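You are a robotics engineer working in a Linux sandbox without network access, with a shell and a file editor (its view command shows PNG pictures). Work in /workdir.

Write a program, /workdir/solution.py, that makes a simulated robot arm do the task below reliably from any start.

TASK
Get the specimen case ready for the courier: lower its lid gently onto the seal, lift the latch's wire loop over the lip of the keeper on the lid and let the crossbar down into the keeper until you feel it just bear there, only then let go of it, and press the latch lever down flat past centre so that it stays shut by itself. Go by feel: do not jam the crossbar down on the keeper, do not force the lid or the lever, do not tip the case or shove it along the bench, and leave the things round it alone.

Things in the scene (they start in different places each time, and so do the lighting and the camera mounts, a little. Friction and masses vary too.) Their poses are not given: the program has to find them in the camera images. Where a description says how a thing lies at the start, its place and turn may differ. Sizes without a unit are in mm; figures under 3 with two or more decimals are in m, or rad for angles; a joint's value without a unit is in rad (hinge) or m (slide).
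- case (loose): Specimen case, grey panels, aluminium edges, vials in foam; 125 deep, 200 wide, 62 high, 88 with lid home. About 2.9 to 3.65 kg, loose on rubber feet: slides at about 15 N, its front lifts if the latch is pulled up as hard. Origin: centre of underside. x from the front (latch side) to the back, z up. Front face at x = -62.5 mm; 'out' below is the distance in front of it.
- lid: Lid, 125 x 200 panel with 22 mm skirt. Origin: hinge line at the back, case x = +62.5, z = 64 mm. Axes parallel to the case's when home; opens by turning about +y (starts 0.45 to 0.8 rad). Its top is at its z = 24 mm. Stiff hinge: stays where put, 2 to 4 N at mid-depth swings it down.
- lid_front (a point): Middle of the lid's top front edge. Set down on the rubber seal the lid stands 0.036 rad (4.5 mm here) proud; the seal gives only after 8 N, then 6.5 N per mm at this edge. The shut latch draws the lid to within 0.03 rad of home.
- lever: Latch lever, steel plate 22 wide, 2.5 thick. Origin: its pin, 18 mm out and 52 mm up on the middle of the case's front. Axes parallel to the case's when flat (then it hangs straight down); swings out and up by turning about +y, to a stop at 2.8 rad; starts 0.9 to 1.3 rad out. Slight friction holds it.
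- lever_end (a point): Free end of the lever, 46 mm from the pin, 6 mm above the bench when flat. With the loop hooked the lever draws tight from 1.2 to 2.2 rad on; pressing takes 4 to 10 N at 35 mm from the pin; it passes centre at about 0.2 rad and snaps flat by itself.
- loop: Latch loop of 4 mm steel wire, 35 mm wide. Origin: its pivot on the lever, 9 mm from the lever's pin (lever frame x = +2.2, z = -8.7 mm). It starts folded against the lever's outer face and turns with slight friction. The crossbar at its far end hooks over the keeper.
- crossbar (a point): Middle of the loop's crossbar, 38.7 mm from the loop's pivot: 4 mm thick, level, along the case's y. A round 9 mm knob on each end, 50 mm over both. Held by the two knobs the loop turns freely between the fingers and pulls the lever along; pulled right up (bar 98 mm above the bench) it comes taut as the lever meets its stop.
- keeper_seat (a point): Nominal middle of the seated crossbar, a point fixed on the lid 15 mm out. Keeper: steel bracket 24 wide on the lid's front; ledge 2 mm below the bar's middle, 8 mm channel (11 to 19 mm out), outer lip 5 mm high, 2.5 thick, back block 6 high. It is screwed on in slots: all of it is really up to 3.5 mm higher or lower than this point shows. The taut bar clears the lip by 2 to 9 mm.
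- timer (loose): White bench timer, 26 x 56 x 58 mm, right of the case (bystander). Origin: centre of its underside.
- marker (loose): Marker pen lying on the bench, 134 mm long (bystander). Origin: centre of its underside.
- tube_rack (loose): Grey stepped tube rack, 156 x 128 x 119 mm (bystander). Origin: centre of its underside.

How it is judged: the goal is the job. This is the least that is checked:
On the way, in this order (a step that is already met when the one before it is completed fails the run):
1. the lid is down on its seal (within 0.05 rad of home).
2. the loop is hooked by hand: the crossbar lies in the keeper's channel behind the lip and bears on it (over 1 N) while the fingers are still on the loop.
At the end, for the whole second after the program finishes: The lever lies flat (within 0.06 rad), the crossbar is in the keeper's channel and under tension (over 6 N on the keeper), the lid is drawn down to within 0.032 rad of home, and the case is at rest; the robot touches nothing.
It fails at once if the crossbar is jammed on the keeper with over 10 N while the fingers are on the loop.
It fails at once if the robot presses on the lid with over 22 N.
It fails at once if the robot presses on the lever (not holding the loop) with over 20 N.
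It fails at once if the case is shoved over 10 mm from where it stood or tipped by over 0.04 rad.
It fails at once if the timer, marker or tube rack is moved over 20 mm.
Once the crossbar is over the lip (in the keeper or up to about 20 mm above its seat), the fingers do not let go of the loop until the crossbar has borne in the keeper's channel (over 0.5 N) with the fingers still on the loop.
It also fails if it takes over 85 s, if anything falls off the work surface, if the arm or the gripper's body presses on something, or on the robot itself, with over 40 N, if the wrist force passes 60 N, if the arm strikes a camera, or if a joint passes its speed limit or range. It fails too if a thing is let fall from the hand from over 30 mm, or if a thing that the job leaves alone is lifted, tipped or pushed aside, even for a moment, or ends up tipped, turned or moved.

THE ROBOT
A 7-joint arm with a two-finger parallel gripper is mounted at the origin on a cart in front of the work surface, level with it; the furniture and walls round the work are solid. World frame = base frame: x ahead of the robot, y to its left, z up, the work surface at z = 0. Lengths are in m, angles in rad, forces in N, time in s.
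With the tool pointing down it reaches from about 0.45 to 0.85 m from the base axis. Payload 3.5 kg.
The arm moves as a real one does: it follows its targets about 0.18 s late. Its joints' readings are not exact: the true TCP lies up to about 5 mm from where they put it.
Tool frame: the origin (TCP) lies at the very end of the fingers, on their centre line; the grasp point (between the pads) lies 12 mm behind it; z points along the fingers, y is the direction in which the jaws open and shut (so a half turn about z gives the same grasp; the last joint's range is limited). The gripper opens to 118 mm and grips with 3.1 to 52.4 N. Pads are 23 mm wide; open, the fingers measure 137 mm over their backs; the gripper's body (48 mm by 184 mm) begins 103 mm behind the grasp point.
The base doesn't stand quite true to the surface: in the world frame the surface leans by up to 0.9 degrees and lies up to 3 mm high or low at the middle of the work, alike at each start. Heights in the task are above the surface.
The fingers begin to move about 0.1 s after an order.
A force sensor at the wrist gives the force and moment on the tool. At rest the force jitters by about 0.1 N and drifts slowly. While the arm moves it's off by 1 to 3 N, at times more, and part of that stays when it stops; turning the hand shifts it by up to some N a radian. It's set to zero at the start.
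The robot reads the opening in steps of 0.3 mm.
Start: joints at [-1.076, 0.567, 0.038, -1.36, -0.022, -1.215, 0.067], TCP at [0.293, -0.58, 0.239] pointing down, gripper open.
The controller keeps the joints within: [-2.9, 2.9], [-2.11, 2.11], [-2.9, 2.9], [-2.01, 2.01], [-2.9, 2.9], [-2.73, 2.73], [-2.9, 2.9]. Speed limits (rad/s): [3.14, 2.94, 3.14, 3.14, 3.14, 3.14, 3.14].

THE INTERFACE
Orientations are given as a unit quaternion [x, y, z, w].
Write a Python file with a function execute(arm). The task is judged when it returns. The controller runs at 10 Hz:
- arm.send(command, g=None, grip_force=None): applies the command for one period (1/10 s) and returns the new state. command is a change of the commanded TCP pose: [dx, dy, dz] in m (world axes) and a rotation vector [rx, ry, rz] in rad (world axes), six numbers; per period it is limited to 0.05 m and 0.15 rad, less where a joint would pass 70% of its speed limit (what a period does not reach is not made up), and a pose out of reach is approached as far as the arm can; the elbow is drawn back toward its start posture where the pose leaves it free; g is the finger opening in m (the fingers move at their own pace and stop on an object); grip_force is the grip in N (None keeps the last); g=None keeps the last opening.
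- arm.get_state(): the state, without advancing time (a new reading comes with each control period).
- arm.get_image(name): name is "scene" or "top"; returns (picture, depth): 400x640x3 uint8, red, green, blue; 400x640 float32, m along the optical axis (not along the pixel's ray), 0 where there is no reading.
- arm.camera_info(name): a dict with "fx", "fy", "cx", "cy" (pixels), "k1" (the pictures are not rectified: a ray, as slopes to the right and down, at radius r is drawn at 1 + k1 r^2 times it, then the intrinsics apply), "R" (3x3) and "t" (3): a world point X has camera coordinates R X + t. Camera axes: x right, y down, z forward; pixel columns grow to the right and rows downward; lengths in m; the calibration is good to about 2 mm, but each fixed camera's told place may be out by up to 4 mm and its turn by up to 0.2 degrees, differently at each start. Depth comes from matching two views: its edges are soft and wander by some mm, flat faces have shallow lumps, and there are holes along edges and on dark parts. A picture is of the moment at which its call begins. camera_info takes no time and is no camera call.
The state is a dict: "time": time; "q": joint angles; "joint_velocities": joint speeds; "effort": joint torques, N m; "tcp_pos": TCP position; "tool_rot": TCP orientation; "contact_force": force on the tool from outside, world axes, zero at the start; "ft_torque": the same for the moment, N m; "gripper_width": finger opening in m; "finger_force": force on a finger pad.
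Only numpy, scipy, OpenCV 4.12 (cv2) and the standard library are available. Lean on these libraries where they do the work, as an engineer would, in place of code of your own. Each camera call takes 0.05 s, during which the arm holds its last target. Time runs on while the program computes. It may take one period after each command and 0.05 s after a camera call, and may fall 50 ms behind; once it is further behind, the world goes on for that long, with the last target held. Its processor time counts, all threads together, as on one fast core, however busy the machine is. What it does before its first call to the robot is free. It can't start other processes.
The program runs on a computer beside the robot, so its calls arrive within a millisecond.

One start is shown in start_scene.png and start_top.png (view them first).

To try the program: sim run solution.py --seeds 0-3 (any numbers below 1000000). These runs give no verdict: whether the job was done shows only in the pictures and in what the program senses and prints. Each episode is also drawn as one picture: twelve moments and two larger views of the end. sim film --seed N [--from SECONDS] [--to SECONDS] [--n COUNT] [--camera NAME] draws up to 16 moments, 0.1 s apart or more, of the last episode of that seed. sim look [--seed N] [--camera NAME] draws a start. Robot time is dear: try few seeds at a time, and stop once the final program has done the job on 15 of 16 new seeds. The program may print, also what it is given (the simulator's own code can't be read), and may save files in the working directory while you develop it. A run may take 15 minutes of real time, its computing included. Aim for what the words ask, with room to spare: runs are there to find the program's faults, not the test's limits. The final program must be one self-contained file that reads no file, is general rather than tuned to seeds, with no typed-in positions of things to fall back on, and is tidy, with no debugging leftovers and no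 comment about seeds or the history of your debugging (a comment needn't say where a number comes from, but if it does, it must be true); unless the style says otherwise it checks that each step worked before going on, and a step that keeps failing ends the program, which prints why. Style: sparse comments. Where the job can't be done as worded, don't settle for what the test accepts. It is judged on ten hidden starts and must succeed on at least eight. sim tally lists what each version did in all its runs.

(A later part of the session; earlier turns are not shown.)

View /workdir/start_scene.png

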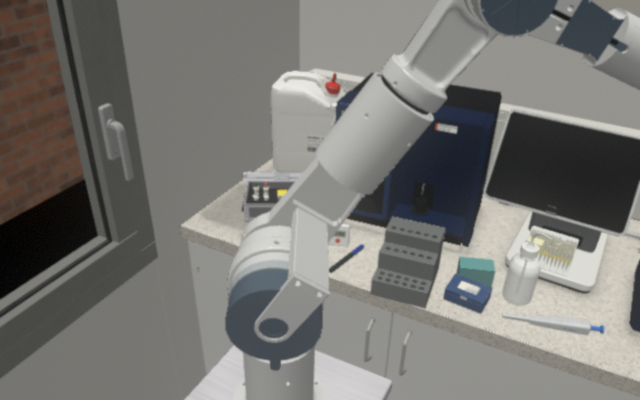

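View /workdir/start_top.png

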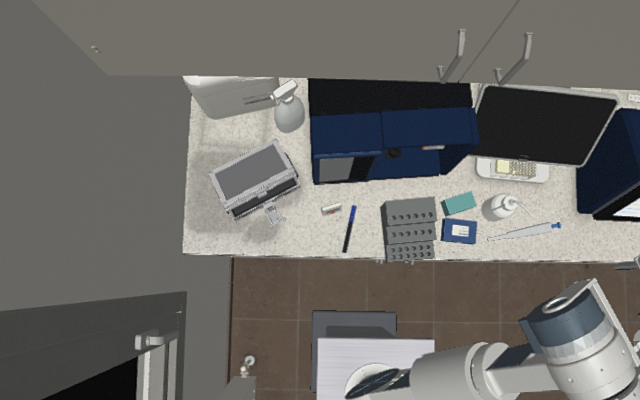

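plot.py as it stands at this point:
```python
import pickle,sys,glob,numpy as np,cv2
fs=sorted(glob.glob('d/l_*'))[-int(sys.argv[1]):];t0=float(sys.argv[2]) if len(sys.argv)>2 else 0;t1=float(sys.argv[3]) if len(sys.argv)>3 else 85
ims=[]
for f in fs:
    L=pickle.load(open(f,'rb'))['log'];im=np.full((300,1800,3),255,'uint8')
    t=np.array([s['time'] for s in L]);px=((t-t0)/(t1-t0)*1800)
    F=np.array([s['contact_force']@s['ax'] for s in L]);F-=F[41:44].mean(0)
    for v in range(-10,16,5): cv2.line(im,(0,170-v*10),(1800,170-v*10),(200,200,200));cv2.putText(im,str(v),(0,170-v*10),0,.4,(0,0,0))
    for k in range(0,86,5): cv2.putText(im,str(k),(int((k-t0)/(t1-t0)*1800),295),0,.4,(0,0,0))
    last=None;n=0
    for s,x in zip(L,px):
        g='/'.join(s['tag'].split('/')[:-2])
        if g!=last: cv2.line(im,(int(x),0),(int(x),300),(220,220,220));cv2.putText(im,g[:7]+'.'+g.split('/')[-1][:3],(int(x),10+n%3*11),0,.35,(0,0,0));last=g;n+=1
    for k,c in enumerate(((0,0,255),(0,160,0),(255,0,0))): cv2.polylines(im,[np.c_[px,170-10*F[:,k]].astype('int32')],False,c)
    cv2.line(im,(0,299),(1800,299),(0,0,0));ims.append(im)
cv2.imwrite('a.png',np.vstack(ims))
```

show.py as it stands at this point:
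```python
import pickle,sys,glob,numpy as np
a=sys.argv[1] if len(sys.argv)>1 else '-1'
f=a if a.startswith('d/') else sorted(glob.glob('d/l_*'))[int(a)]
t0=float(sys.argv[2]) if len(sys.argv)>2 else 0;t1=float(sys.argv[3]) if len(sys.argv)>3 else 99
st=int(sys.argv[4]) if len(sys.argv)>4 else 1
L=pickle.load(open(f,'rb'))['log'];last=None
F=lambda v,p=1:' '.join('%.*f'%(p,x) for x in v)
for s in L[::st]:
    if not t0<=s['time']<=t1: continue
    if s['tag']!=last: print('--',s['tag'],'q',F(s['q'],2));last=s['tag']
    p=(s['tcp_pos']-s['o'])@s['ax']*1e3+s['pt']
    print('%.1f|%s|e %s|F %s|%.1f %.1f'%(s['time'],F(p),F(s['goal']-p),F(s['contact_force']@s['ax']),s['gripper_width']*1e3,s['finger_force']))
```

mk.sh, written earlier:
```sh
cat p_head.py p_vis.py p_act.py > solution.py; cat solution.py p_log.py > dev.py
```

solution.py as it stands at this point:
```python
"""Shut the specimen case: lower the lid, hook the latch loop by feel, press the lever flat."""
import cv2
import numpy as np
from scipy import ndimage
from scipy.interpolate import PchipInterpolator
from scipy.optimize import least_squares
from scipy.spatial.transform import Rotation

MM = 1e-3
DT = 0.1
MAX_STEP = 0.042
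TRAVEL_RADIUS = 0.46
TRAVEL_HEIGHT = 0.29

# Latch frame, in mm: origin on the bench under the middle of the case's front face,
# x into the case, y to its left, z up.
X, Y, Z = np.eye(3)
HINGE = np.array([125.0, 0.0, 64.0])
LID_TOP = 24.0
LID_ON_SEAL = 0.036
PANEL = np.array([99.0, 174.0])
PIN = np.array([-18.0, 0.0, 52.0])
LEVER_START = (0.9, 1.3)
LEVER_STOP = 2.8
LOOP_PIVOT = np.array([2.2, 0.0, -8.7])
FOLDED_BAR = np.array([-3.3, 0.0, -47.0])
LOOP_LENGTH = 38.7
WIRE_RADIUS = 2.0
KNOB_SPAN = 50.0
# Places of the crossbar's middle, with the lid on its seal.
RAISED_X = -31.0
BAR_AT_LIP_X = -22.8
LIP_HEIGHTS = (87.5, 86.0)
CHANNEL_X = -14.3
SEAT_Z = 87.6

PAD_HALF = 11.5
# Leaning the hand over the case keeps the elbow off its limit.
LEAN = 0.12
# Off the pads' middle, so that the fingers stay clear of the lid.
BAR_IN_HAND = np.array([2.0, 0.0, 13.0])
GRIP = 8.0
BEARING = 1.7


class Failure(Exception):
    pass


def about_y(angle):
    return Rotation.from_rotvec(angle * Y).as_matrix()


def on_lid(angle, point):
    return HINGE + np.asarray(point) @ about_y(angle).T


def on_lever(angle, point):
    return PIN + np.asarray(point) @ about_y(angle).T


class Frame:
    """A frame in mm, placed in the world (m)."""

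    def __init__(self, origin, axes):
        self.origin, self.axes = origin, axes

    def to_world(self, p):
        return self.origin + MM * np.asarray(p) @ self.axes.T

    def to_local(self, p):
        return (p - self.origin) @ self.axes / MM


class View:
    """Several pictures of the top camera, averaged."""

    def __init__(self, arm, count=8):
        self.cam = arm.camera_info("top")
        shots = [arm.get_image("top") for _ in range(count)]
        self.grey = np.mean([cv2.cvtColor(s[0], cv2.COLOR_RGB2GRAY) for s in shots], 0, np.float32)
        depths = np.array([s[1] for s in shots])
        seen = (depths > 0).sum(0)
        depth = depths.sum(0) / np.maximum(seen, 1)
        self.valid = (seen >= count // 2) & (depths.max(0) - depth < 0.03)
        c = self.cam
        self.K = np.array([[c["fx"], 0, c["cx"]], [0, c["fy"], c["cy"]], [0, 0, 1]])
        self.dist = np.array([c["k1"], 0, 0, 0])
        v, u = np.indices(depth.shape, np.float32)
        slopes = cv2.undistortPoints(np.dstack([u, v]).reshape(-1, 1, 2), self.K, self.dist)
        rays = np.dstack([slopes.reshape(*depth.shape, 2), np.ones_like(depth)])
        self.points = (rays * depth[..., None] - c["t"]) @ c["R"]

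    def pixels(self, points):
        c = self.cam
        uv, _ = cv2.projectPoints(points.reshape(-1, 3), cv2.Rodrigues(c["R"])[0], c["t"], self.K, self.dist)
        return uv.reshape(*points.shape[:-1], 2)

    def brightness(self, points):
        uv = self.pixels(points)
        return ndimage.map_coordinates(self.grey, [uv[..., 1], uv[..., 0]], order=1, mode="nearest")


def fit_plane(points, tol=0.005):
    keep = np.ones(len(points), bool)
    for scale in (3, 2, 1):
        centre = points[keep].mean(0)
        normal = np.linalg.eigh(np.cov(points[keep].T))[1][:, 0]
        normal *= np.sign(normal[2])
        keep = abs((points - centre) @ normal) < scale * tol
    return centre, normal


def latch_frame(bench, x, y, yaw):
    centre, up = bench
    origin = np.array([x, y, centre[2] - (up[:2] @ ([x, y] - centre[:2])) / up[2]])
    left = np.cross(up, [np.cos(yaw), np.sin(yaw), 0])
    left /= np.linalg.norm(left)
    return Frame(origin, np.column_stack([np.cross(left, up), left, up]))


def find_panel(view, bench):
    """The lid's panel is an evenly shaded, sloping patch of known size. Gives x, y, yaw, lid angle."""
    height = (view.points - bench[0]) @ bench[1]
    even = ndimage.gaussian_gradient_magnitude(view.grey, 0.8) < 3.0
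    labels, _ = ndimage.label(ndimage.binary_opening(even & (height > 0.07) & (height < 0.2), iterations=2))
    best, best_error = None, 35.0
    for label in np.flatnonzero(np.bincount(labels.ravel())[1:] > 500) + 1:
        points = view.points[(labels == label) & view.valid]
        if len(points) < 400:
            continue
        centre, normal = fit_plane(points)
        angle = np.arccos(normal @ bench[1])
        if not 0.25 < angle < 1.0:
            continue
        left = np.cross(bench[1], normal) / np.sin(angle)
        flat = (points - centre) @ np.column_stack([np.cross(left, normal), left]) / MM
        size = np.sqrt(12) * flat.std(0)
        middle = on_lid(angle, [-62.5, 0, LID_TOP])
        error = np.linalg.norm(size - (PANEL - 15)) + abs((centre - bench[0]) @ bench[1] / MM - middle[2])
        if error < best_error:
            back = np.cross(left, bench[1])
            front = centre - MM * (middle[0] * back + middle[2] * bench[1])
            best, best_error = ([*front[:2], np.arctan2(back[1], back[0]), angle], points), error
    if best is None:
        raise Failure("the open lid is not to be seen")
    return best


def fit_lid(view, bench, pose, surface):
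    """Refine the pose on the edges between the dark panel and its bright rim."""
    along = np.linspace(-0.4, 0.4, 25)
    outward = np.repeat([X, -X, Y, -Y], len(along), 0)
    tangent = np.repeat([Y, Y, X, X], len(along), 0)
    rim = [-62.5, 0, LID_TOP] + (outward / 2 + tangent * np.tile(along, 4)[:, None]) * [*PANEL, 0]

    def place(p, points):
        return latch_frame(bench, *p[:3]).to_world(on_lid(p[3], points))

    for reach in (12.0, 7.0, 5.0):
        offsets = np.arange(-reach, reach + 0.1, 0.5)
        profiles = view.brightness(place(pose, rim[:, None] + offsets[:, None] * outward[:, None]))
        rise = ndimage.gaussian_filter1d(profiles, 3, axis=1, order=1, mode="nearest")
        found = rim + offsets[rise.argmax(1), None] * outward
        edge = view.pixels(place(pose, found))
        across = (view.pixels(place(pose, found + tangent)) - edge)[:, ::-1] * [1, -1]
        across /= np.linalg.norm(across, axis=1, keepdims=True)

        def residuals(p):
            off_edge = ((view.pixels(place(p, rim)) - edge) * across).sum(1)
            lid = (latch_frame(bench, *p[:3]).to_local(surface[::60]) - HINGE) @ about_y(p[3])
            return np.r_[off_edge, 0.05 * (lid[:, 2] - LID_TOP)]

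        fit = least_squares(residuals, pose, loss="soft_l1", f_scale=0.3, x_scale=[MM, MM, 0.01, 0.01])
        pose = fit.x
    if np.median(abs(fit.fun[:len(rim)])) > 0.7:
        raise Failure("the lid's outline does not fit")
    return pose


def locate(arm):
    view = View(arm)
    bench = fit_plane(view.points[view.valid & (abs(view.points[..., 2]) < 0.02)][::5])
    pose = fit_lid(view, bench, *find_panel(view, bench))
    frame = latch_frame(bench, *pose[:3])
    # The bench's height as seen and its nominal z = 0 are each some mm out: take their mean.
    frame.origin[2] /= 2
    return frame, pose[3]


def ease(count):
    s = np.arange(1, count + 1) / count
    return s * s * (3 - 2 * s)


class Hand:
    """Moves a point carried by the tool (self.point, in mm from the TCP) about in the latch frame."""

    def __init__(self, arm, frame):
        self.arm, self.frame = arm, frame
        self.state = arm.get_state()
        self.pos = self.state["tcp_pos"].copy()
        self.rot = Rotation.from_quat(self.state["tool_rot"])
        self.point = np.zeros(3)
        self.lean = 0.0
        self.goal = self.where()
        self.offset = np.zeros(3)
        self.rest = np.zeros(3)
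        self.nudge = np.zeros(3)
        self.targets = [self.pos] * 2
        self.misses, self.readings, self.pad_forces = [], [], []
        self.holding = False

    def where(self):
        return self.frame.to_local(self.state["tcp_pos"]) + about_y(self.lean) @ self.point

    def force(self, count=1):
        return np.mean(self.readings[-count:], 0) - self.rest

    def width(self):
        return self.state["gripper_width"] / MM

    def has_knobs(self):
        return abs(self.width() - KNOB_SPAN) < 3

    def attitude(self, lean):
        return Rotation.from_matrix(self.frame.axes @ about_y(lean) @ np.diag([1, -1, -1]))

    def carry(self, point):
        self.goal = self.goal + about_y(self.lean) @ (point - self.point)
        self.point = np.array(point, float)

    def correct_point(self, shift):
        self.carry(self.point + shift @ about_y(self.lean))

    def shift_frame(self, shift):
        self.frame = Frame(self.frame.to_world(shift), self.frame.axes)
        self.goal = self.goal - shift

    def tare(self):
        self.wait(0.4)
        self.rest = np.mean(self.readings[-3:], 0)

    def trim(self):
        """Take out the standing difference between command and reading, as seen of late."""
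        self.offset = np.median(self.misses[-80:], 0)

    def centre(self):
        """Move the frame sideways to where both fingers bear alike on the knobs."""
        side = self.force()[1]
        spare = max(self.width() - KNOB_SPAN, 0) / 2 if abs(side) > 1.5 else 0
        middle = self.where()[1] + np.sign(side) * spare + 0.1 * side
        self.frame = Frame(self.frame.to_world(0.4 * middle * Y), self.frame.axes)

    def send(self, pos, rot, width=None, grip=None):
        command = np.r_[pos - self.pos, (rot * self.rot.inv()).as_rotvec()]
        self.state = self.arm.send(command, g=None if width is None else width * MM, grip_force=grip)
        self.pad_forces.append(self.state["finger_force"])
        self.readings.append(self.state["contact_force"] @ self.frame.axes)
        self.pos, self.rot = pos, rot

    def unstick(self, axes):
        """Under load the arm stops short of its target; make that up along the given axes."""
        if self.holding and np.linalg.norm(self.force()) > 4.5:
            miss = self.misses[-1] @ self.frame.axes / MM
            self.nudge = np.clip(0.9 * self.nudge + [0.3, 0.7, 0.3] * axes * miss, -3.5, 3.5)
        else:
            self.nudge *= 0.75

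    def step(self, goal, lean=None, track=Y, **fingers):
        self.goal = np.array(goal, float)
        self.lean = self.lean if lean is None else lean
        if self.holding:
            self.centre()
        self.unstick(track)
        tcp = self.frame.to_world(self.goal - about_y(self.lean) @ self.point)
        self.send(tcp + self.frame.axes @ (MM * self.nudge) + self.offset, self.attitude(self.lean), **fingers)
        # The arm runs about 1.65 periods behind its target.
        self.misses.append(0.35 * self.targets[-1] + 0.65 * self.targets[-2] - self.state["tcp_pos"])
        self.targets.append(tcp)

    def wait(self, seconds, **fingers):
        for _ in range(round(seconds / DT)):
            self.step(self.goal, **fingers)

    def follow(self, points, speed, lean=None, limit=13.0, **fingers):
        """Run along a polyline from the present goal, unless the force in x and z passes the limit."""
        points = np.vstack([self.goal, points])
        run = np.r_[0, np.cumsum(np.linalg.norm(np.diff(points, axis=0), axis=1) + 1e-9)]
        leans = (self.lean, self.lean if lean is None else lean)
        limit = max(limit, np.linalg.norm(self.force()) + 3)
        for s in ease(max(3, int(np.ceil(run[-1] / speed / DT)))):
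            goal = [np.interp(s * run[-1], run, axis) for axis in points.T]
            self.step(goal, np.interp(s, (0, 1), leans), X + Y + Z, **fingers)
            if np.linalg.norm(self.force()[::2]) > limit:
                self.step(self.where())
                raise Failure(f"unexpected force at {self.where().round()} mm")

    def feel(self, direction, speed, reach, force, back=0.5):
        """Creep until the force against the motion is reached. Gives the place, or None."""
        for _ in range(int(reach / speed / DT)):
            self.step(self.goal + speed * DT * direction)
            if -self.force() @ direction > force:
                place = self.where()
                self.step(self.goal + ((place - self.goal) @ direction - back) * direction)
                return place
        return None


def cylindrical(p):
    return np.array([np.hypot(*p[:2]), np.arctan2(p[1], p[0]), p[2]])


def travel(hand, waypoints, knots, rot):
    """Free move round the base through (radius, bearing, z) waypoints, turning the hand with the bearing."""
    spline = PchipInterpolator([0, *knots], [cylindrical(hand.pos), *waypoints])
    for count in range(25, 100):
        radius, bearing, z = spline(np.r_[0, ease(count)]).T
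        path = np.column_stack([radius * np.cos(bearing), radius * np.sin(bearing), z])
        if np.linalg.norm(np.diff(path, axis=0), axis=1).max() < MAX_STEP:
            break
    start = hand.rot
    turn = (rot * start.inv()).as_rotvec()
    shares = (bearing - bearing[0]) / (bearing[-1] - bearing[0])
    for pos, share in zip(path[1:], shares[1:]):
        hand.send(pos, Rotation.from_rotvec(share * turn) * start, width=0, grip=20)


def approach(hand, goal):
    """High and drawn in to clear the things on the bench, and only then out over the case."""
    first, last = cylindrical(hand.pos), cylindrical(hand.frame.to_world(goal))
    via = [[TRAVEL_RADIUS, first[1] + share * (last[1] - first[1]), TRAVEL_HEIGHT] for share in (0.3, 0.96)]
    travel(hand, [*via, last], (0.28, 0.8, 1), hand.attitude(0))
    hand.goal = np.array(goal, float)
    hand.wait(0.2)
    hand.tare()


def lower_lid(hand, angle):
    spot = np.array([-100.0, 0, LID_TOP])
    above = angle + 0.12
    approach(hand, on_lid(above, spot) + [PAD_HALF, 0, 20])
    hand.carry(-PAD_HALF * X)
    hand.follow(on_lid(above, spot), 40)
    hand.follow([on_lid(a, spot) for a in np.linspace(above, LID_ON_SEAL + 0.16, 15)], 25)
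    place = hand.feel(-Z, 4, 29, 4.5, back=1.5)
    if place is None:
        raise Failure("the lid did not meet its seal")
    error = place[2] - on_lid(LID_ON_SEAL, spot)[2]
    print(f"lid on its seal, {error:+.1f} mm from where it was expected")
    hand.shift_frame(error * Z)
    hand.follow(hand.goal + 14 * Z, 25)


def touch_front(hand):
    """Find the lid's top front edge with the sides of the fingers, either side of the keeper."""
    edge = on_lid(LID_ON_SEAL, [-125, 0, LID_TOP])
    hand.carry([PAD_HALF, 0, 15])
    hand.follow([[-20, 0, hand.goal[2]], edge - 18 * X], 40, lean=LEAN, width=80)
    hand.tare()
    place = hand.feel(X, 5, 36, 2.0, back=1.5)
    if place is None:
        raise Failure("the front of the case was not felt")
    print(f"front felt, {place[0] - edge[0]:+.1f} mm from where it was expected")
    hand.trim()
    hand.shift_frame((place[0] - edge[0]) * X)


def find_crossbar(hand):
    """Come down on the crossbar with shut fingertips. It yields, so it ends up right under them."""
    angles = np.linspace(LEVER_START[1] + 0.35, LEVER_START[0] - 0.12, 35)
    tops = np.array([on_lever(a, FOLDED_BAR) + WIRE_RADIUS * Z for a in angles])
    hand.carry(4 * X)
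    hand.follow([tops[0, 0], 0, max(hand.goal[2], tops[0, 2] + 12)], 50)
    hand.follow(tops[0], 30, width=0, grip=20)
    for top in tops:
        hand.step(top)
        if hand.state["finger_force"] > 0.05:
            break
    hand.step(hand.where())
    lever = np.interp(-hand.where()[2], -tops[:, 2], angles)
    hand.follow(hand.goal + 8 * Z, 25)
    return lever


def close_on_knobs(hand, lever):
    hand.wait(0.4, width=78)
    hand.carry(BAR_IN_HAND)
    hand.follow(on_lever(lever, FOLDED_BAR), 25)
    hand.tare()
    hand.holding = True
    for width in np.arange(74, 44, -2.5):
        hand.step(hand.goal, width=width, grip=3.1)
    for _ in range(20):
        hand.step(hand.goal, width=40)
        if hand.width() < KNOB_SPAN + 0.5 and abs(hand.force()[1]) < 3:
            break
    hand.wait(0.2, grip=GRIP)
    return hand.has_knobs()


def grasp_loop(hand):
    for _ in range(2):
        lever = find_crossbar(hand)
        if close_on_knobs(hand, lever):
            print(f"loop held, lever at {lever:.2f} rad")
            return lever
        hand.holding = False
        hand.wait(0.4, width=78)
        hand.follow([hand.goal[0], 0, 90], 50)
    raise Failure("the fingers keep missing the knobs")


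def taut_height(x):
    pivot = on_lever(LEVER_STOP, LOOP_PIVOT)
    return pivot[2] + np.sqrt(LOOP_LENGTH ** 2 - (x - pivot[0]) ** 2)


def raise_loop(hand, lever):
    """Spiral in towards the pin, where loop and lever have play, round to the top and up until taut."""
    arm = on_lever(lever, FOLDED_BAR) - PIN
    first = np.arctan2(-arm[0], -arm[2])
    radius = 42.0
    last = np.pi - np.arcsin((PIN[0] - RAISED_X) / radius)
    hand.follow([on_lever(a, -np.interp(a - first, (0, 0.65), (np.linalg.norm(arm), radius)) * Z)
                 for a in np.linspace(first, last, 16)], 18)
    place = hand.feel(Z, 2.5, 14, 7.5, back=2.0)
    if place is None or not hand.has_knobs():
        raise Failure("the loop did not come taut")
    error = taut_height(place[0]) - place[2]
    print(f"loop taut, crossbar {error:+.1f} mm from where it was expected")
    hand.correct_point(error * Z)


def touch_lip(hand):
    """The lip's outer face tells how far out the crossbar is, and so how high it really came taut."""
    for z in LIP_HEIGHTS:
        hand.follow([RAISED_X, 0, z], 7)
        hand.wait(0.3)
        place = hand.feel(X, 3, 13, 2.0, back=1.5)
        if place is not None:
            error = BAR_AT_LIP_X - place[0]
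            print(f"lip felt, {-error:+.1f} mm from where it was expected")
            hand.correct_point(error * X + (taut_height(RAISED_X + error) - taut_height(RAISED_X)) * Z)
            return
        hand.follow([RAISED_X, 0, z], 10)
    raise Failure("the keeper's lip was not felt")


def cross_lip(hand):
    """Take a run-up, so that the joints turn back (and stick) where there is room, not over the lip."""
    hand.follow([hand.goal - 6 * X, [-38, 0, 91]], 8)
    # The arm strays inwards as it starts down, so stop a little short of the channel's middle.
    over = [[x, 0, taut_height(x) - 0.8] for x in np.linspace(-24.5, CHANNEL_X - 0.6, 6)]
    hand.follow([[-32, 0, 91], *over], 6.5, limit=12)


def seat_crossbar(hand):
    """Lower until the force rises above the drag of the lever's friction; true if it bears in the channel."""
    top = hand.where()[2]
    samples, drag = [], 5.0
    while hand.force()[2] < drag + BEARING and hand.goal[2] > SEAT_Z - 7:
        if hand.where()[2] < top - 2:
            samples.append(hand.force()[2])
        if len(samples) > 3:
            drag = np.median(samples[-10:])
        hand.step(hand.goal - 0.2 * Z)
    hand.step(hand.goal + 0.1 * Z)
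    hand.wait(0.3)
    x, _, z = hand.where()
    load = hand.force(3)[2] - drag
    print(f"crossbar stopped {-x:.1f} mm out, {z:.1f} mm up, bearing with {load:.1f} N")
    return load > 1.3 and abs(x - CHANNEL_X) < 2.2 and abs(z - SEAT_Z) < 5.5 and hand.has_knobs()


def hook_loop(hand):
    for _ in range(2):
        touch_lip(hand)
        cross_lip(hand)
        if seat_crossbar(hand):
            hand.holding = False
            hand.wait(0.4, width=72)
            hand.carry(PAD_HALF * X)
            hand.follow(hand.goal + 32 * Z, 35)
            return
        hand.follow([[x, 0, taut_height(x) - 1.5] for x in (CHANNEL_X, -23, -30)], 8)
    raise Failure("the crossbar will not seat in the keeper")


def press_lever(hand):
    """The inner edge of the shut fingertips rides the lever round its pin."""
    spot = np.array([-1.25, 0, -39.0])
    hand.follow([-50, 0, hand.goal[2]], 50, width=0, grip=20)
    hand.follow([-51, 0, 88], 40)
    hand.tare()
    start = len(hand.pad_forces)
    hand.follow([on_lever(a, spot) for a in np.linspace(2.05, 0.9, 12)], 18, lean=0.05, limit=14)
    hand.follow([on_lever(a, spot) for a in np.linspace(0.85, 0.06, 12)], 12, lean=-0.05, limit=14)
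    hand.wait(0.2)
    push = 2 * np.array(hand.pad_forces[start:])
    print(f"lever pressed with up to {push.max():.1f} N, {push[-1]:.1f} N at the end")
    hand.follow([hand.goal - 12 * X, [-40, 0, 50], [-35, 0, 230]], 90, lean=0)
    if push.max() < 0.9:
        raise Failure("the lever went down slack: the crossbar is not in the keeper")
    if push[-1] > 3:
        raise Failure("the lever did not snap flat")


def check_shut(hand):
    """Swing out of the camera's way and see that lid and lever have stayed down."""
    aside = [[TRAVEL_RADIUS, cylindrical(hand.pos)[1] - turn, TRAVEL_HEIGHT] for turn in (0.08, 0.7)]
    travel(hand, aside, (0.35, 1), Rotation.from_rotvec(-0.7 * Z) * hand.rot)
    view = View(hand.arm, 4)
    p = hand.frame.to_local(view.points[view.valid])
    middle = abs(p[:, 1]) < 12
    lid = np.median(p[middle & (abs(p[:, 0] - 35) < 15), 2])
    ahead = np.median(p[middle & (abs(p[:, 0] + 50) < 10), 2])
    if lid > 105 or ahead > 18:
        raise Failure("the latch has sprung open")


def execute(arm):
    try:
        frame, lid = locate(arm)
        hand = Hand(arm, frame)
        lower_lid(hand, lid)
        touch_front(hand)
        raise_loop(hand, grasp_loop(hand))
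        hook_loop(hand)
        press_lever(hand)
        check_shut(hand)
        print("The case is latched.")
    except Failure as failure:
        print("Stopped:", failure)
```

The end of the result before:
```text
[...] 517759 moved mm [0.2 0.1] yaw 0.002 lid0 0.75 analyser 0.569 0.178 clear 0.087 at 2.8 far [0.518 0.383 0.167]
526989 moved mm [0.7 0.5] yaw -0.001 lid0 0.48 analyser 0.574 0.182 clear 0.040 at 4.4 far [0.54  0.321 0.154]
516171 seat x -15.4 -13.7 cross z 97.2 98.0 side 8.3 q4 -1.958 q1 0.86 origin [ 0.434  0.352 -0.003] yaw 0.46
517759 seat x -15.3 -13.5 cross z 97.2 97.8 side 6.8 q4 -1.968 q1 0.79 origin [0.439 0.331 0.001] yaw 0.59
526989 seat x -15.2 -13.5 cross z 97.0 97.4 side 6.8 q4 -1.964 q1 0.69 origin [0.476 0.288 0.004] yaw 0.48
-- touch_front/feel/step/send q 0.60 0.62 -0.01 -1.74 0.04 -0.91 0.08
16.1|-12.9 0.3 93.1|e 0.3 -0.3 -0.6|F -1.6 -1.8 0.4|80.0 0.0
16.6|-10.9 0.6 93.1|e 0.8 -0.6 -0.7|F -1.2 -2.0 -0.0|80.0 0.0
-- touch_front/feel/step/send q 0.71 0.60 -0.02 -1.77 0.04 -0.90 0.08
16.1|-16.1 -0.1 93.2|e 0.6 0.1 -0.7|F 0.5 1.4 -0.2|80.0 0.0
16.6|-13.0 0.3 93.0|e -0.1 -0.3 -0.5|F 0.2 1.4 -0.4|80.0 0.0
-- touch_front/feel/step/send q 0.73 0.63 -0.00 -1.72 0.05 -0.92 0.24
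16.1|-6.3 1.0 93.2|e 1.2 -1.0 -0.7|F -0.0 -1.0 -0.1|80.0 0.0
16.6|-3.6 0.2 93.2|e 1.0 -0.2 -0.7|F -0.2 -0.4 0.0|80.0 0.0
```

```bash
cd /workdir; python3 plot.py 3 20 70
```

View /workdir/a.png

View /workdir/c.png

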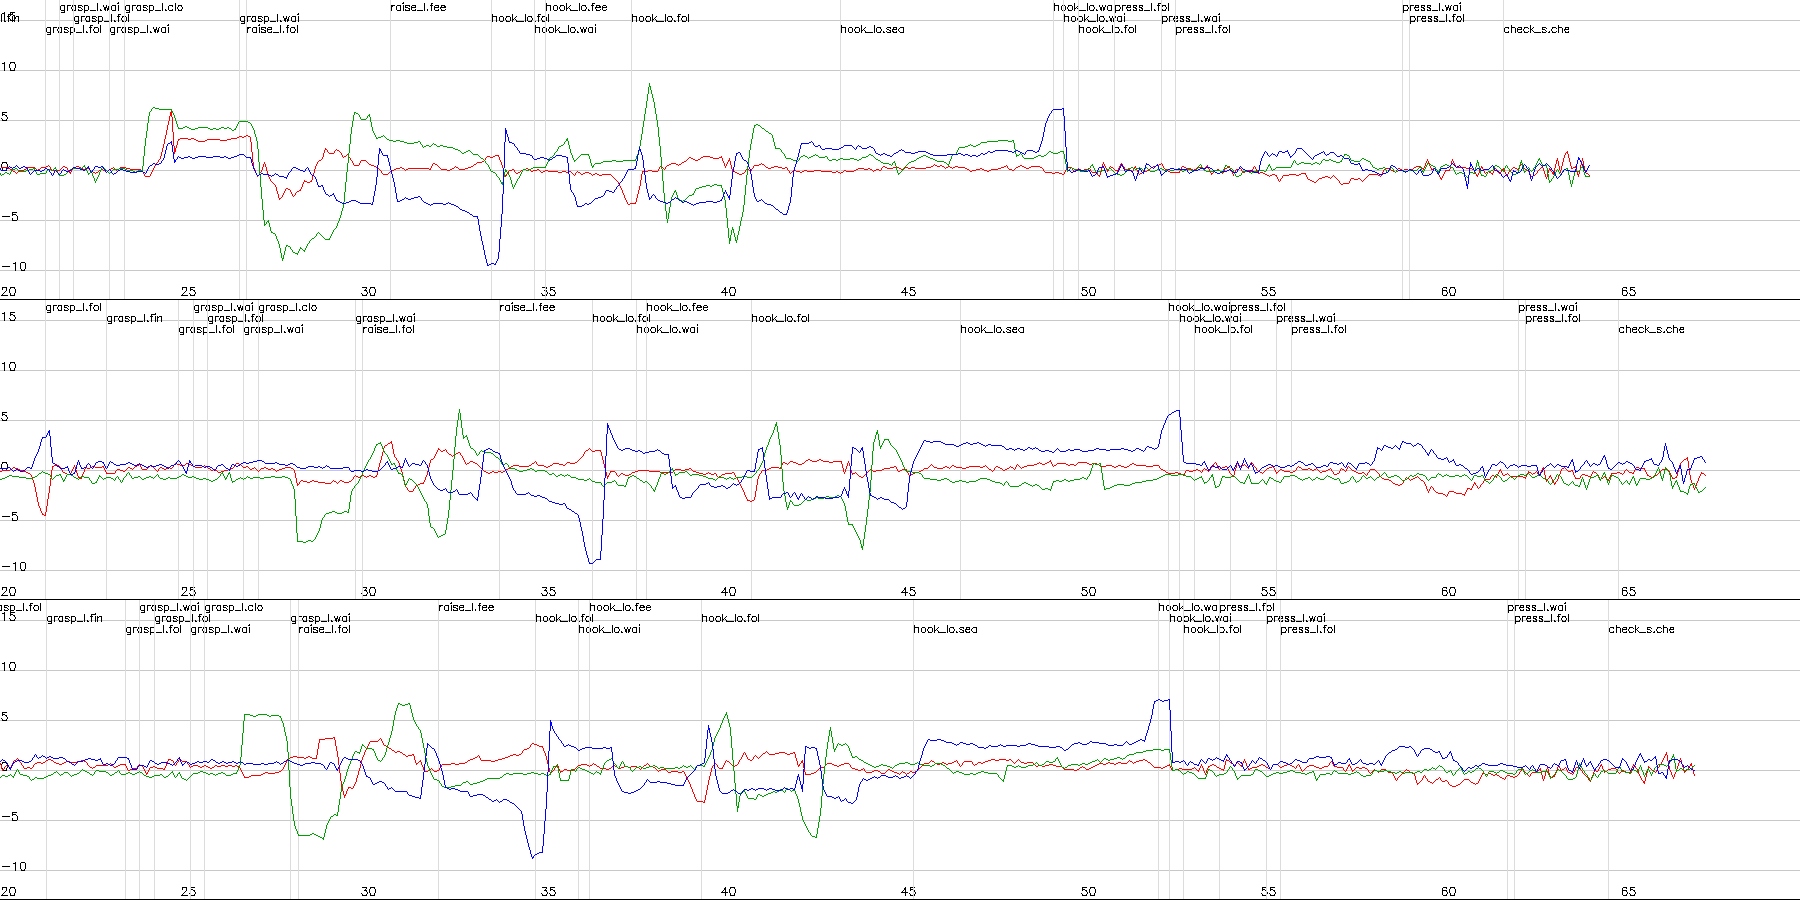

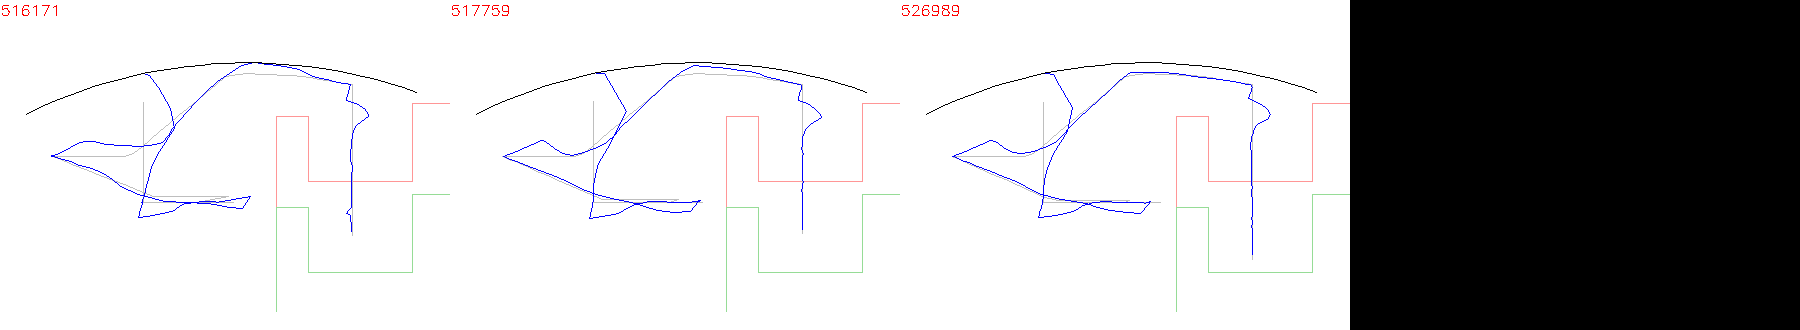

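```bash
cd /workdir; python3 - <<'E'
s=open('p_act.py').read()
def rep(a,b):
    global s
    assert a in s,a
    s=s.replace(a,b)
rep("[-38, 0, 91]]","[-38, 0, 91.5]]")
rep("np.linspace(-24.5, CHANNEL_X - 0.6, 6)","np.linspace(-22.5, CHANNEL_X - 0.6, 5)")
rep("[[-32, 0, 91], *over]","[[-32.5, 0, 91.5], [-26, 0, 96.2], *over]")
open('p_act.py','w').write(s)
E
sh mk.sh; sim run dev.py --seeds 204,2 | grep -e seed -e latched -e Stop; python3 path.py 2; sim run solution.py --seeds 300-307 | grep -v -e printed -e picture
```

```text
seed 204: ran (65.72 s, 0.22 s of it while the program computed)
    The case is latched.
seed 2: ran (68.78 s, 0.18 s of it while the program computed)
    The case is latched.
seed 2 drawn, picture: /workdir/pics/film_50_2.png
seed 204 drawn, picture: /workdir/pics/film_50_204.png
648913 seat x -15.3 -13.6 cross z 97.0 97.4 side 8.6 q4 -1.958 q1 0.86 origin [ 0.434  0.352 -0.003] yaw 0.46
660735 seat x -15.4 -13.7 cross z 97.0 97.4 side 7.1 q4 -1.889 q1 0.8 origin [0.467 0.359 0.004] yaw 0.41
seed 300: ran (65.75 s, 0.05 s of it while the program computed)
  peaks (forces smoothed over 0.04 s; joint_speed as a share of its limit): {'wrist_N': 9.04, 'joint_speed': 0.21}
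    lid on its seal, +4.4 mm from where it was expected
    front felt, -0.2 mm from where it was expected
    loop held, lever at 1.23 rad
    loop taut, crossbar -0.7 mm from where it was expected
    lip felt, -1.3 mm from where it was expected
    crossbar stopped 14.9 mm out, 88.4 mm up, bearing with 3.9 N
    lever pressed with up to 3.5 N, 0.0 N at the end
    The case is latched.
seed 301: ran (69.16 s, 0.06 s of it while the program computed)
  peaks (forces smoothed over 0.04 s; joint_speed as a share of its limit): {'wrist_N': 10.02, 'joint_speed': 0.2}
    lid on its seal, +4.1 mm from where it was expected
    front felt, +6.0 mm from where it was expected
    loop held, lever at 1.23 rad
    loop taut, crossbar -0.1 mm from where it was expected
    lip felt, -0.5 mm from where it was expected
    crossbar stopped 14.9 mm out, 83.5 mm up, bearing with 4.0 N
    lever pressed with up to 1.3 N, 0.1 N at the end
    The case is latched.
seed 302: ran (63.85 s, 0.05 s of it while the program computed)
  peaks (forces smoothed over 0.04 s; joint_speed as a share of its limit): {'wrist_N': 8.52, 'joint_speed': 0.21}
    lid on its seal, +7.8 mm from where it was expected
    front felt, -3.8 mm from where it was expected
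    loop held, lever at 1.12 rad
    loop taut, crossbar -1.0 mm from where it was expected
    lip felt, -1.7 mm from where it was expected
    crossbar stopped 15.0 mm out, 88.2 mm up, bearing with 4.0 N
    lever pressed with up to 3.6 N, 0.0 N at the end
    The case is latched.
seed 303: ran (64.66 s, 0.06 s of it while the program computed)
  peaks (forces smoothed over 0.04 s; joint_speed as a share of its limit): {'wrist_N': 9.22, 'joint_speed': 0.21}
    lid on its seal, +6.3 mm from where it was expected
    front felt, -3.1 mm from where it was expected
    loop held, lever at 1.06 rad
    loop taut, crossbar -0.7 mm from where it was expected
    lip felt, -2.1 mm from where it was expected
    crossbar stopped 14.7 mm out, 89.1 mm up, bearing with 3.7 N
    lever pressed with up to 4.1 N, 0.0 N at the end
    The case is latched.
seed 304: ran (67.9 s)
  peaks (forces smoothed over 0.04 s; joint_speed as a share of its limit): {'wrist_N': 10.6, 'joint_speed': 0.2}
    lid on its seal, +0.7 mm from where it was expected
    front felt, +0.6 mm from where it was expected
    loop held, lever at 1.34 rad
    loop taut, crossbar -0.7 mm from where it was expected
    lip felt, -0.5 mm from where it was expected
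    crossbar stopped 15.0 mm out, 83.1 mm up, bearing with 4.1 N
    lever pressed with up to 1.2 N, 0.1 N at the end
    The case is latched.
seed 305: ran (64.85 s, 0.05 s of it while the program computed)
  peaks (forces smoothed over 0.04 s; joint_speed as a share of its limit): {'wrist_N': 8.54, 'joint_speed': 0.21}
    lid on its seal, +3.5 mm from where it was expected
    front felt, -4.5 mm from where it was expected
    loop held, lever at 1.23 rad
    loop taut, crossbar -0.8 mm from where it was expected
    lip felt, -1.0 mm from where it was expected
    crossbar stopped 15.0 mm out, 86.9 mm up, bearing with 4.6 N
    lever pressed with up to 2.9 N, 0.0 N at the end
    The case is latched.
seed 306: ran (68.25 s, 0.05 s of it while the program computed)
  peaks (forces smoothed over 0.04 s; joint_speed as a share of its limit): {'wrist_N': 8.92, 'joint_speed': 0.21}
    lid on its seal, +2.0 mm from where it was expected
    front felt, +0.9 mm from where it was expected
    loop held, lever at 1.36 rad
    loop taut, crossbar -0.6 mm from where it was expected
    lip felt, -0.3 mm from where it was expected
    crossbar stopped 15.0 mm out, 83.3 mm up, bearing with 4.9 N
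    lever pressed with up to 1.3 N, 0.1 N at the end
    The case is latched.
seed 307: ran (66.97 s, 0.07 s of it while the program computed)
  peaks (forces smoothed over 0.04 s; joint_speed as a share of its limit): {'wrist_N': 9.81, 'joint_speed': 0.21}
    lid on its seal, -0.7 mm from where it was expected
    front felt, -1.3 mm from where it was expected
    loop held, lever at 1.06 rad
    loop taut, crossbar -1.1 mm from where it was expected
    lip felt, -1.0 mm from where it was expected
    crossbar stopped 15.0 mm out, 89.1 mm up, bearing with 4.3 N
    lever pressed with up to 4.1 N, 0.0 N at the end
    The case is latched.
8 run
```

```bash
cd /workdir; python3 - <<'E'
s=open('p_act.py').read()
a=s.index('    hand.follow([on_lever(a, spot) for a in np.linspace(2.05');b=s.index('def check_shut')
s=s[:a]+'''    hand.follow([on_lever(a, spot) for a in np.linspace(2.05, 0.9, 12)], 18, lean=0.05, limit=14)
    hand.follow([on_lever(a, spot) for a in np.linspace(0.85, 0.3, 8)], 12, lean=-0.05, limit=14)
    hand.follow([on_lever(a, spot) for a in (0.22, 0.15)], 7, limit=14)
    push = 2 * max(hand.pad_forces[start:])
    # Under light tension the lever may hang just past centre, so see it home.
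    place = hand.feel(X, 2.5, 11, 3.0, back=2.0)
    hand.follow([hand.goal - 12 * X, [-40, 0, 50], [-35, 0, 230]], 90, lean=0)
    if push < 0.9:
        raise Failure("the lever went down slack: the crossbar is not in the keeper")
    if place is None:
        raise Failure("the lever's stop was not felt")
    angle = (place[0] - on_lever(0, spot)[0]) / spot[2]
    print(f"lever pressed with up to {push:.1f} N, home at {angle:+.3f} rad")
    if angle > 0.08:
        raise Failure("the lever will not go flat")


'''+s[b:]
open('p_act.py','w').write(s)
E
sh mk.sh; sim run dev.py --seeds 304,3 | grep -v -e printed -e picture; python3 path.py 2; for k in 1 2; do python3 show.py -$k 58.5 66 | awk '/press_lever\/feel/{f=1} {a[NR]=$0} f&&!g{g=NR} END{for(i=g-16;i<g+36;i++)print a[i]}'; done
```

```text
seed 304: ran (71.39 s, 0.19 s of it while the program computed)
  peaks (forces smoothed over 0.04 s; joint_speed as a share of its limit): {'wrist_N': 9.68, 'joint_speed': 0.2}
    lid on its seal, +0.8 mm from where it was expected
    front felt, +0.7 mm from where it was expected
    loop held, lever at 1.23 rad
    loop taut, crossbar -0.5 mm from where it was expected
    lip felt, -0.3 mm from where it was expected
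    crossbar stopped 15.0 mm out, 83.2 mm up, bearing with 3.3 N
    lever pressed with up to 1.2 N, home at -0.005 rad
    The case is latched.
    d/l_1799217010732.pkl
seed 3: ran (70.08 s, 0.28 s of it while the program computed)
  peaks (forces smoothed over 0.04 s; joint_speed as a share of its limit): {'wrist_N': 10.27, 'joint_speed': 0.21}
    lid on its seal, +3.5 mm from where it was expected
    front felt, +3.0 mm from where it was expected
    loop held, lever at 1.18 rad
    loop taut, crossbar -0.5 mm from where it was expected
    lip felt, -1.5 mm from where it was expected
    crossbar stopped 15.0 mm out, 84.4 mm up, bearing with 4.2 N
    lever pressed with up to 1.7 N, home at -0.009 rad
    The case is latched.
    d/l_1799217016395.pkl
2 run
010732 seat x -15.2 -13.5 cross z 97.0 97.3 side 3.3 q4 -1.946 q1 0.71 origin [0.47  0.312 0.005] yaw 0.61
016395 seat x -15.2 -13.4 cross z 97.0 97.3 side 6.1 q4 -1.993 q1 0.79 origin [0.46  0.273 0.002] yaw 0.6
58.8|-37.9 -0.0 18.4|e 2.5 0.0 -1.3|F -2.9 1.0 -1.0|0.3 0.6
58.9|-36.4 -0.1 17.7|e 2.3 0.1 -1.2|F -2.2 1.2 -1.2|0.3 0.5
59.0|-35.0 -0.1 17.0|e 2.0 0.1 -1.0|F -2.6 0.9 -0.5|0.3 0.5
59.1|-33.7 -0.1 16.4|e 1.7 0.1 -0.8|F -2.1 0.7 -0.5|0.3 0.4
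59.2|-32.7 -0.1 16.0|e 1.3 0.1 -0.6|F -2.1 0.8 -0.8|0.3 0.4
59.3|-31.8 -0.1 15.6|e 0.9 0.1 -0.5|F -1.8 0.7 -0.4|0.3 0.3
59.4|-31.2 -0.1 15.4|e 0.5 0.1 -0.3|F -2.2 0.6 -0.7|0.3 0.3
59.5|-30.9 -0.1 15.2|e 0.4 0.1 -0.2|F -2.4 0.8 -0.5|0.3 0.3
59.6|-30.7 -0.1 15.1|e 0.7 0.1 -0.2|F -2.0 0.8 -0.1|0.3 0.3
59.7|-30.8 -0.2 14.9|e 1.5 0.2 -0.2|F -1.4 0.5 0.6|0.3 0.2
59.8|-31.0 -0.2 14.4|e 2.6 0.2 -0.0|F -1.5 0.9 -0.3|0.3 0.0
59.9|-31.4 -0.2 13.8|e 3.9 0.2 0.4|F -1.5 0.6 -0.2|0.3 0.0
60.0|-31.3 -0.3 13.2|e 4.7 0.3 0.7|F -1.8 1.0 -0.0|0.3 0.3
60.1|-28.8 -0.3 13.4|e 3.0 0.3 0.4|F -1.9 0.6 -0.6|0.3 0.2
60.2|-26.6 -0.2 13.6|e 1.3 0.2 0.1|F -1.1 0.9 -0.3|0.3 0.1
60.3|-25.2 -0.2 13.7|e 0.2 0.2 -0.0|F -1.2 0.8 -0.6|0.3 0.0
-- press_lever/feel/step/send q 0.70 0.64 -0.14 -1.98 0.19 -0.49 -0.17
60.4|-25.1 -0.1 13.7|e 0.3 0.1 -0.0|F -1.3 0.5 -0.7|0.3 0.0
60.5|-24.9 -0.0 13.7|e 0.4 0.0 -0.1|F -1.4 0.6 -0.5|0.3 0.0
60.6|-24.8 0.0 13.7|e 0.4 -0.0 -0.1|F -1.3 0.7 -0.5|0.3 0.0
60.7|-24.6 0.1 13.7|e 0.5 -0.1 -0.1|F -1.2 0.6 -0.7|0.3 0.0
60.8|-24.3 0.1 13.7|e 0.5 -0.1 -0.1|F -1.1 0.5 -0.4|0.3 0.0
60.9|-24.1 0.1 13.7|e 0.5 -0.1 -0.1|F -1.4 0.7 -0.2|0.3 0.0
61.0|-23.9 0.2 13.7|e 0.6 -0.2 -0.1|F -1.4 0.6 0.0|0.3 0.0
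61.1|-23.6 -0.0 13.7|e 0.5 0.0 -0.1|F -1.2 0.5 -0.2|0.3 0.0
61.2|-23.4 -0.1 13.7|e 0.6 0.1 -0.1|F -1.6 0.7 -0.2|0.3 0.0
61.3|-23.2 -0.6 13.8|e 0.6 0.6 -0.1|F -1.4 0.3 -0.3|0.3 0.0
61.4|-22.9 -0.9 13.8|e 0.6 0.9 -0.1|F -1.3 0.5 -0.2|0.3 0.0
61.5|-22.7 -0.8 13.7|e 0.6 0.8 -0.1|F -1.1 0.4 -0.2|0.3 0.0
61.6|-22.4 -0.2 13.6|e 0.5 0.2 0.0|F -1.2 0.4 0.1|0.3 0.0
61.7|-22.1 -0.2 13.6|e 0.5 0.2 0.0|F -0.9 0.7 0.1|0.3 0.0
61.8|-21.8 -0.2 13.6|e 0.5 0.2 0.0|F -0.8 0.4 -0.2|0.3 0.0
61.9|-21.6 -0.2 13.6|e 0.5 0.2 0.0|F -0.9 0.6 -0.3|0.3 0.0
62.0|-21.3 -0.1 13.6|e 0.5 0.1 -0.0|F -0.8 0.5 -0.3|0.3 0.0
62.1|-21.1 -0.1 13.6|e 0.5 0.1 -0.0|F -1.1 0.4 -0.3|0.3 0.0
62.2|-20.8 -0.1 13.6|e 0.5 0.1 -0.0|F -1.1 0.4 -0.1|0.3 0.0
62.3|-20.6 -0.1 13.6|e 0.5 0.1 -0.0|F -1.0 0.5 -0.3|0.3 0.0
62.4|-20.4 -0.1 13.6|e 0.5 0.1 -0.0|F -1.2 0.8 -0.2|0.3 0.0
62.5|-20.1 -0.1 13.6|e 0.5 0.1 -0.0|F -1.1 0.7 -0.1|0.3 0.0
62.6|-19.9 -0.1 13.6|e 0.5 0.1 -0.0|F -1.4 0.7 -0.2|0.3 0.0
62.7|-19.6 -0.3 13.6|e 0.6 0.3 -0.0|F -1.4 0.5 -0.1|0.3 0.0
62.8|-19.4 -0.5 13.6|e 0.6 0.5 -0.0|F -1.4 0.8 -0.2|0.3 0.0
62.9|-19.1 -0.4 13.6|e 0.6 0.4 0.0|F -1.7 0.2 0.1|0.3 0.1
63.0|-19.1 -0.0 13.5|e 0.8 0.0 0.1|F -1.8 -0.0 0.1|0.3 0.4
63.1|-19.0 -0.1 13.5|e 1.0 0.1 0.1|F -2.8 0.8 0.6|0.3 0.7
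63.2|-19.0 -0.0 13.5|e 1.2 0.0 0.2|F -3.7 0.5 1.6|0.3 1.1
63.3|-18.9 -0.0 13.5|e 1.3 0.0 0.2|F -4.7 -0.0 2.5|0.3 1.7
63.4|-18.9 -0.0 13.4|e -2.0 0.0 0.2|F -5.3 0.0 3.3|0.3 2.0
-- press_lever/follow/step/send q 0.70 0.65 -0.14 -1.96 0.19 -0.50 -0.17
63.5|-18.9 -0.0 13.4|e -3.0 0.0 0.2|F -5.4 -0.0 3.4|0.3 2.0
63.6|-18.9 0.1 13.4|e -5.9 -0.1 0.2|F -4.3 -1.4 2.1|0.3 1.7
63.7|-20.4 -0.1 12.9|e -9.0 0.1 0.8|F -0.9 0.7 -0.5|0.3 0.0
60.1|-37.9 -0.1 18.4|e 2.6 0.1 -1.4|F 1.9 -0.8 -0.3|0.3 0.5
60.2|-36.5 -0.1 17.7|e 2.4 0.1 -1.2|F 1.3 -1.2 0.0|0.3 0.4
60.3|-35.1 -0.1 17.0|e 2.1 0.1 -1.0|F 1.6 -1.2 -0.1|0.3 0.4
60.4|-33.8 -0.1 16.5|e 1.8 0.1 -0.8|F 1.7 -1.5 -0.2|0.3 0.4
60.5|-32.8 -0.1 16.0|e 1.4 0.1 -0.7|F 1.7 -1.1 -0.0|0.3 0.3
60.6|-31.9 -0.1 15.7|e 1.0 0.1 -0.5|F 1.9 -0.9 -0.3|0.3 0.3
60.7|-31.3 -0.1 15.4|e 0.5 0.1 -0.3|F 1.9 -1.1 0.4|0.3 0.3
60.8|-30.9 -0.1 15.2|e 0.4 0.1 -0.2|F 2.0 -1.1 0.1|0.3 0.2
60.9|-30.7 -0.1 15.1|e 0.7 0.1 -0.2|F 1.8 -0.9 0.3|0.3 0.2
61.0|-30.9 -0.1 14.9|e 1.6 0.1 -0.2|F 2.1 -1.0 0.6|0.3 0.1
61.1|-31.1 -0.1 14.4|e 2.7 0.1 0.0|F 2.3 -1.2 0.0|0.3 0.0
61.2|-31.5 -0.2 13.7|e 4.0 0.2 0.5|F 2.5 -1.2 0.3|0.3 0.0
61.3|-31.1 -0.2 13.1|e 4.6 0.2 0.8|F 2.0 -1.5 -0.1|0.3 0.2
61.4|-28.6 -0.1 13.3|e 2.8 0.1 0.5|F 2.0 -1.4 -0.9|0.3 0.2
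61.5|-26.4 -0.1 13.5|e 1.1 0.1 0.2|F 2.6 -1.4 -0.3|0.3 0.1
61.6|-25.5 0.0 13.6|e 0.4 -0.0 0.1|F 2.8 -1.3 -0.2|0.3 0.1
-- press_lever/feel/step/send q 0.68 0.65 -0.07 -1.93 0.10 -0.51 -0.07
61.7|-25.2 0.0 13.5|e 0.4 -0.0 0.1|F 2.9 -1.2 -0.4|0.3 0.1
61.8|-25.0 0.1 13.6|e 0.4 -0.1 0.0|F 2.5 -1.1 -0.4|0.3 0.1
61.9|-24.7 0.1 13.6|e 0.4 -0.1 0.0|F 2.7 -1.3 -0.4|0.3 0.1
62.0|-24.5 0.1 13.6|e 0.4 -0.1 0.0|F 2.4 -1.2 -0.2|0.3 0.1
62.1|-24.3 0.2 13.6|e 0.5 -0.2 0.0|F 2.6 -1.2 0.1|0.3 0.1
62.2|-24.0 0.2 13.6|e 0.4 -0.2 0.0|F 2.5 -1.2 0.1|0.3 0.1
62.3|-23.8 0.2 13.6|e 0.5 -0.2 0.0|F 2.7 -0.6 0.1|0.3 0.1
62.4|-23.6 -0.3 13.7|e 0.5 0.3 -0.1|F 2.4 -0.8 0.0|0.3 0.1
62.5|-23.4 -0.4 13.7|e 0.6 0.4 -0.1|F 2.4 -0.9 -0.0|0.3 0.1
62.6|-23.1 -0.2 13.7|e 0.6 0.2 -0.0|F 2.6 -1.1 0.0|0.3 0.1
62.7|-22.9 -0.2 13.7|e 0.6 0.2 -0.0|F 2.3 -1.1 -0.1|0.3 0.1
62.8|-22.6 -0.2 13.7|e 0.6 0.2 -0.0|F 2.3 -1.2 -0.0|0.3 0.1
62.9|-22.4 -0.2 13.6|e 0.6 0.2 -0.0|F 2.3 -1.4 -0.3|0.3 0.1
63.0|-22.1 -0.1 13.7|e 0.6 0.1 -0.0|F 2.3 -1.4 -0.3|0.3 0.1
63.1|-21.9 -0.1 13.7|e 0.6 0.1 -0.0|F 2.2 -1.3 -0.1|0.3 0.1
63.2|-21.6 -0.1 13.7|e 0.5 0.1 -0.0|F 2.3 -1.2 -0.2|0.3 0.0
63.3|-21.3 -0.1 13.7|e 0.5 0.1 -0.0|F 2.3 -1.2 -0.1|0.3 0.0
63.4|-21.1 -0.1 13.6|e 0.6 0.1 -0.0|F 2.3 -1.2 -0.1|0.3 0.0
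63.5|-20.9 -0.1 13.7|e 0.6 0.1 -0.0|F 2.3 -1.3 0.1|0.3 0.0
63.6|-20.6 -0.0 13.7|e 0.5 0.0 -0.0|F 2.2 -1.1 -0.0|0.3 0.0
63.7|-20.4 -0.0 13.6|e 0.6 0.0 -0.0|F 2.5 -1.3 -0.1|0.3 0.0
63.8|-20.1 0.0 13.6|e 0.6 -0.0 -0.0|F 2.5 -1.6 -0.2|0.3 0.0
63.9|-19.9 0.0 13.7|e 0.6 -0.0 -0.0|F 2.4 -1.3 -0.1|0.3 0.0
64.0|-19.6 0.0 13.6|e 0.6 -0.0 -0.0|F 2.6 -1.5 -0.0|0.3 0.0
64.1|-19.4 0.1 13.6|e 0.6 -0.1 -0.0|F 2.6 -1.5 0.0|0.3 0.0
64.2|-19.3 0.1 13.6|e 0.7 -0.1 0.0|F 2.1 -1.5 0.2|0.3 0.2
64.3|-19.2 0.1 13.6|e 0.9 -0.1 0.0|F 1.5 -1.6 0.8|0.3 0.5
64.4|-19.2 0.1 13.6|e 1.1 -0.1 0.0|F 0.7 -1.8 1.5|0.3 0.9
64.5|-19.1 0.1 13.6|e 1.3 -0.1 0.1|F -0.3 -2.1 2.2|0.3 1.4
64.6|-19.1 0.1 13.5|e 1.5 -0.1 0.1|F -1.3 -2.1 2.9|0.3 1.9
64.7|-19.0 0.1 13.5|e -2.1 -0.1 0.1|F -2.1 -2.2 3.5|0.3 2.3
-- press_lever/follow/step/send q 0.68 0.66 -0.07 -1.91 0.10 -0.53 -0.07
64.8|-19.0 0.1 13.5|e -3.0 -0.1 0.1|F -2.0 -2.2 3.9|0.3 2.3
64.9|-19.2 0.1 13.3|e -5.7 -0.1 0.3|F 1.5 -1.2 1.1|0.3 0.7
65.0|-21.2 -0.2 12.1|e -8.3 0.2 1.5|F 3.1 -0.6 -0.4|0.3 0.0
```

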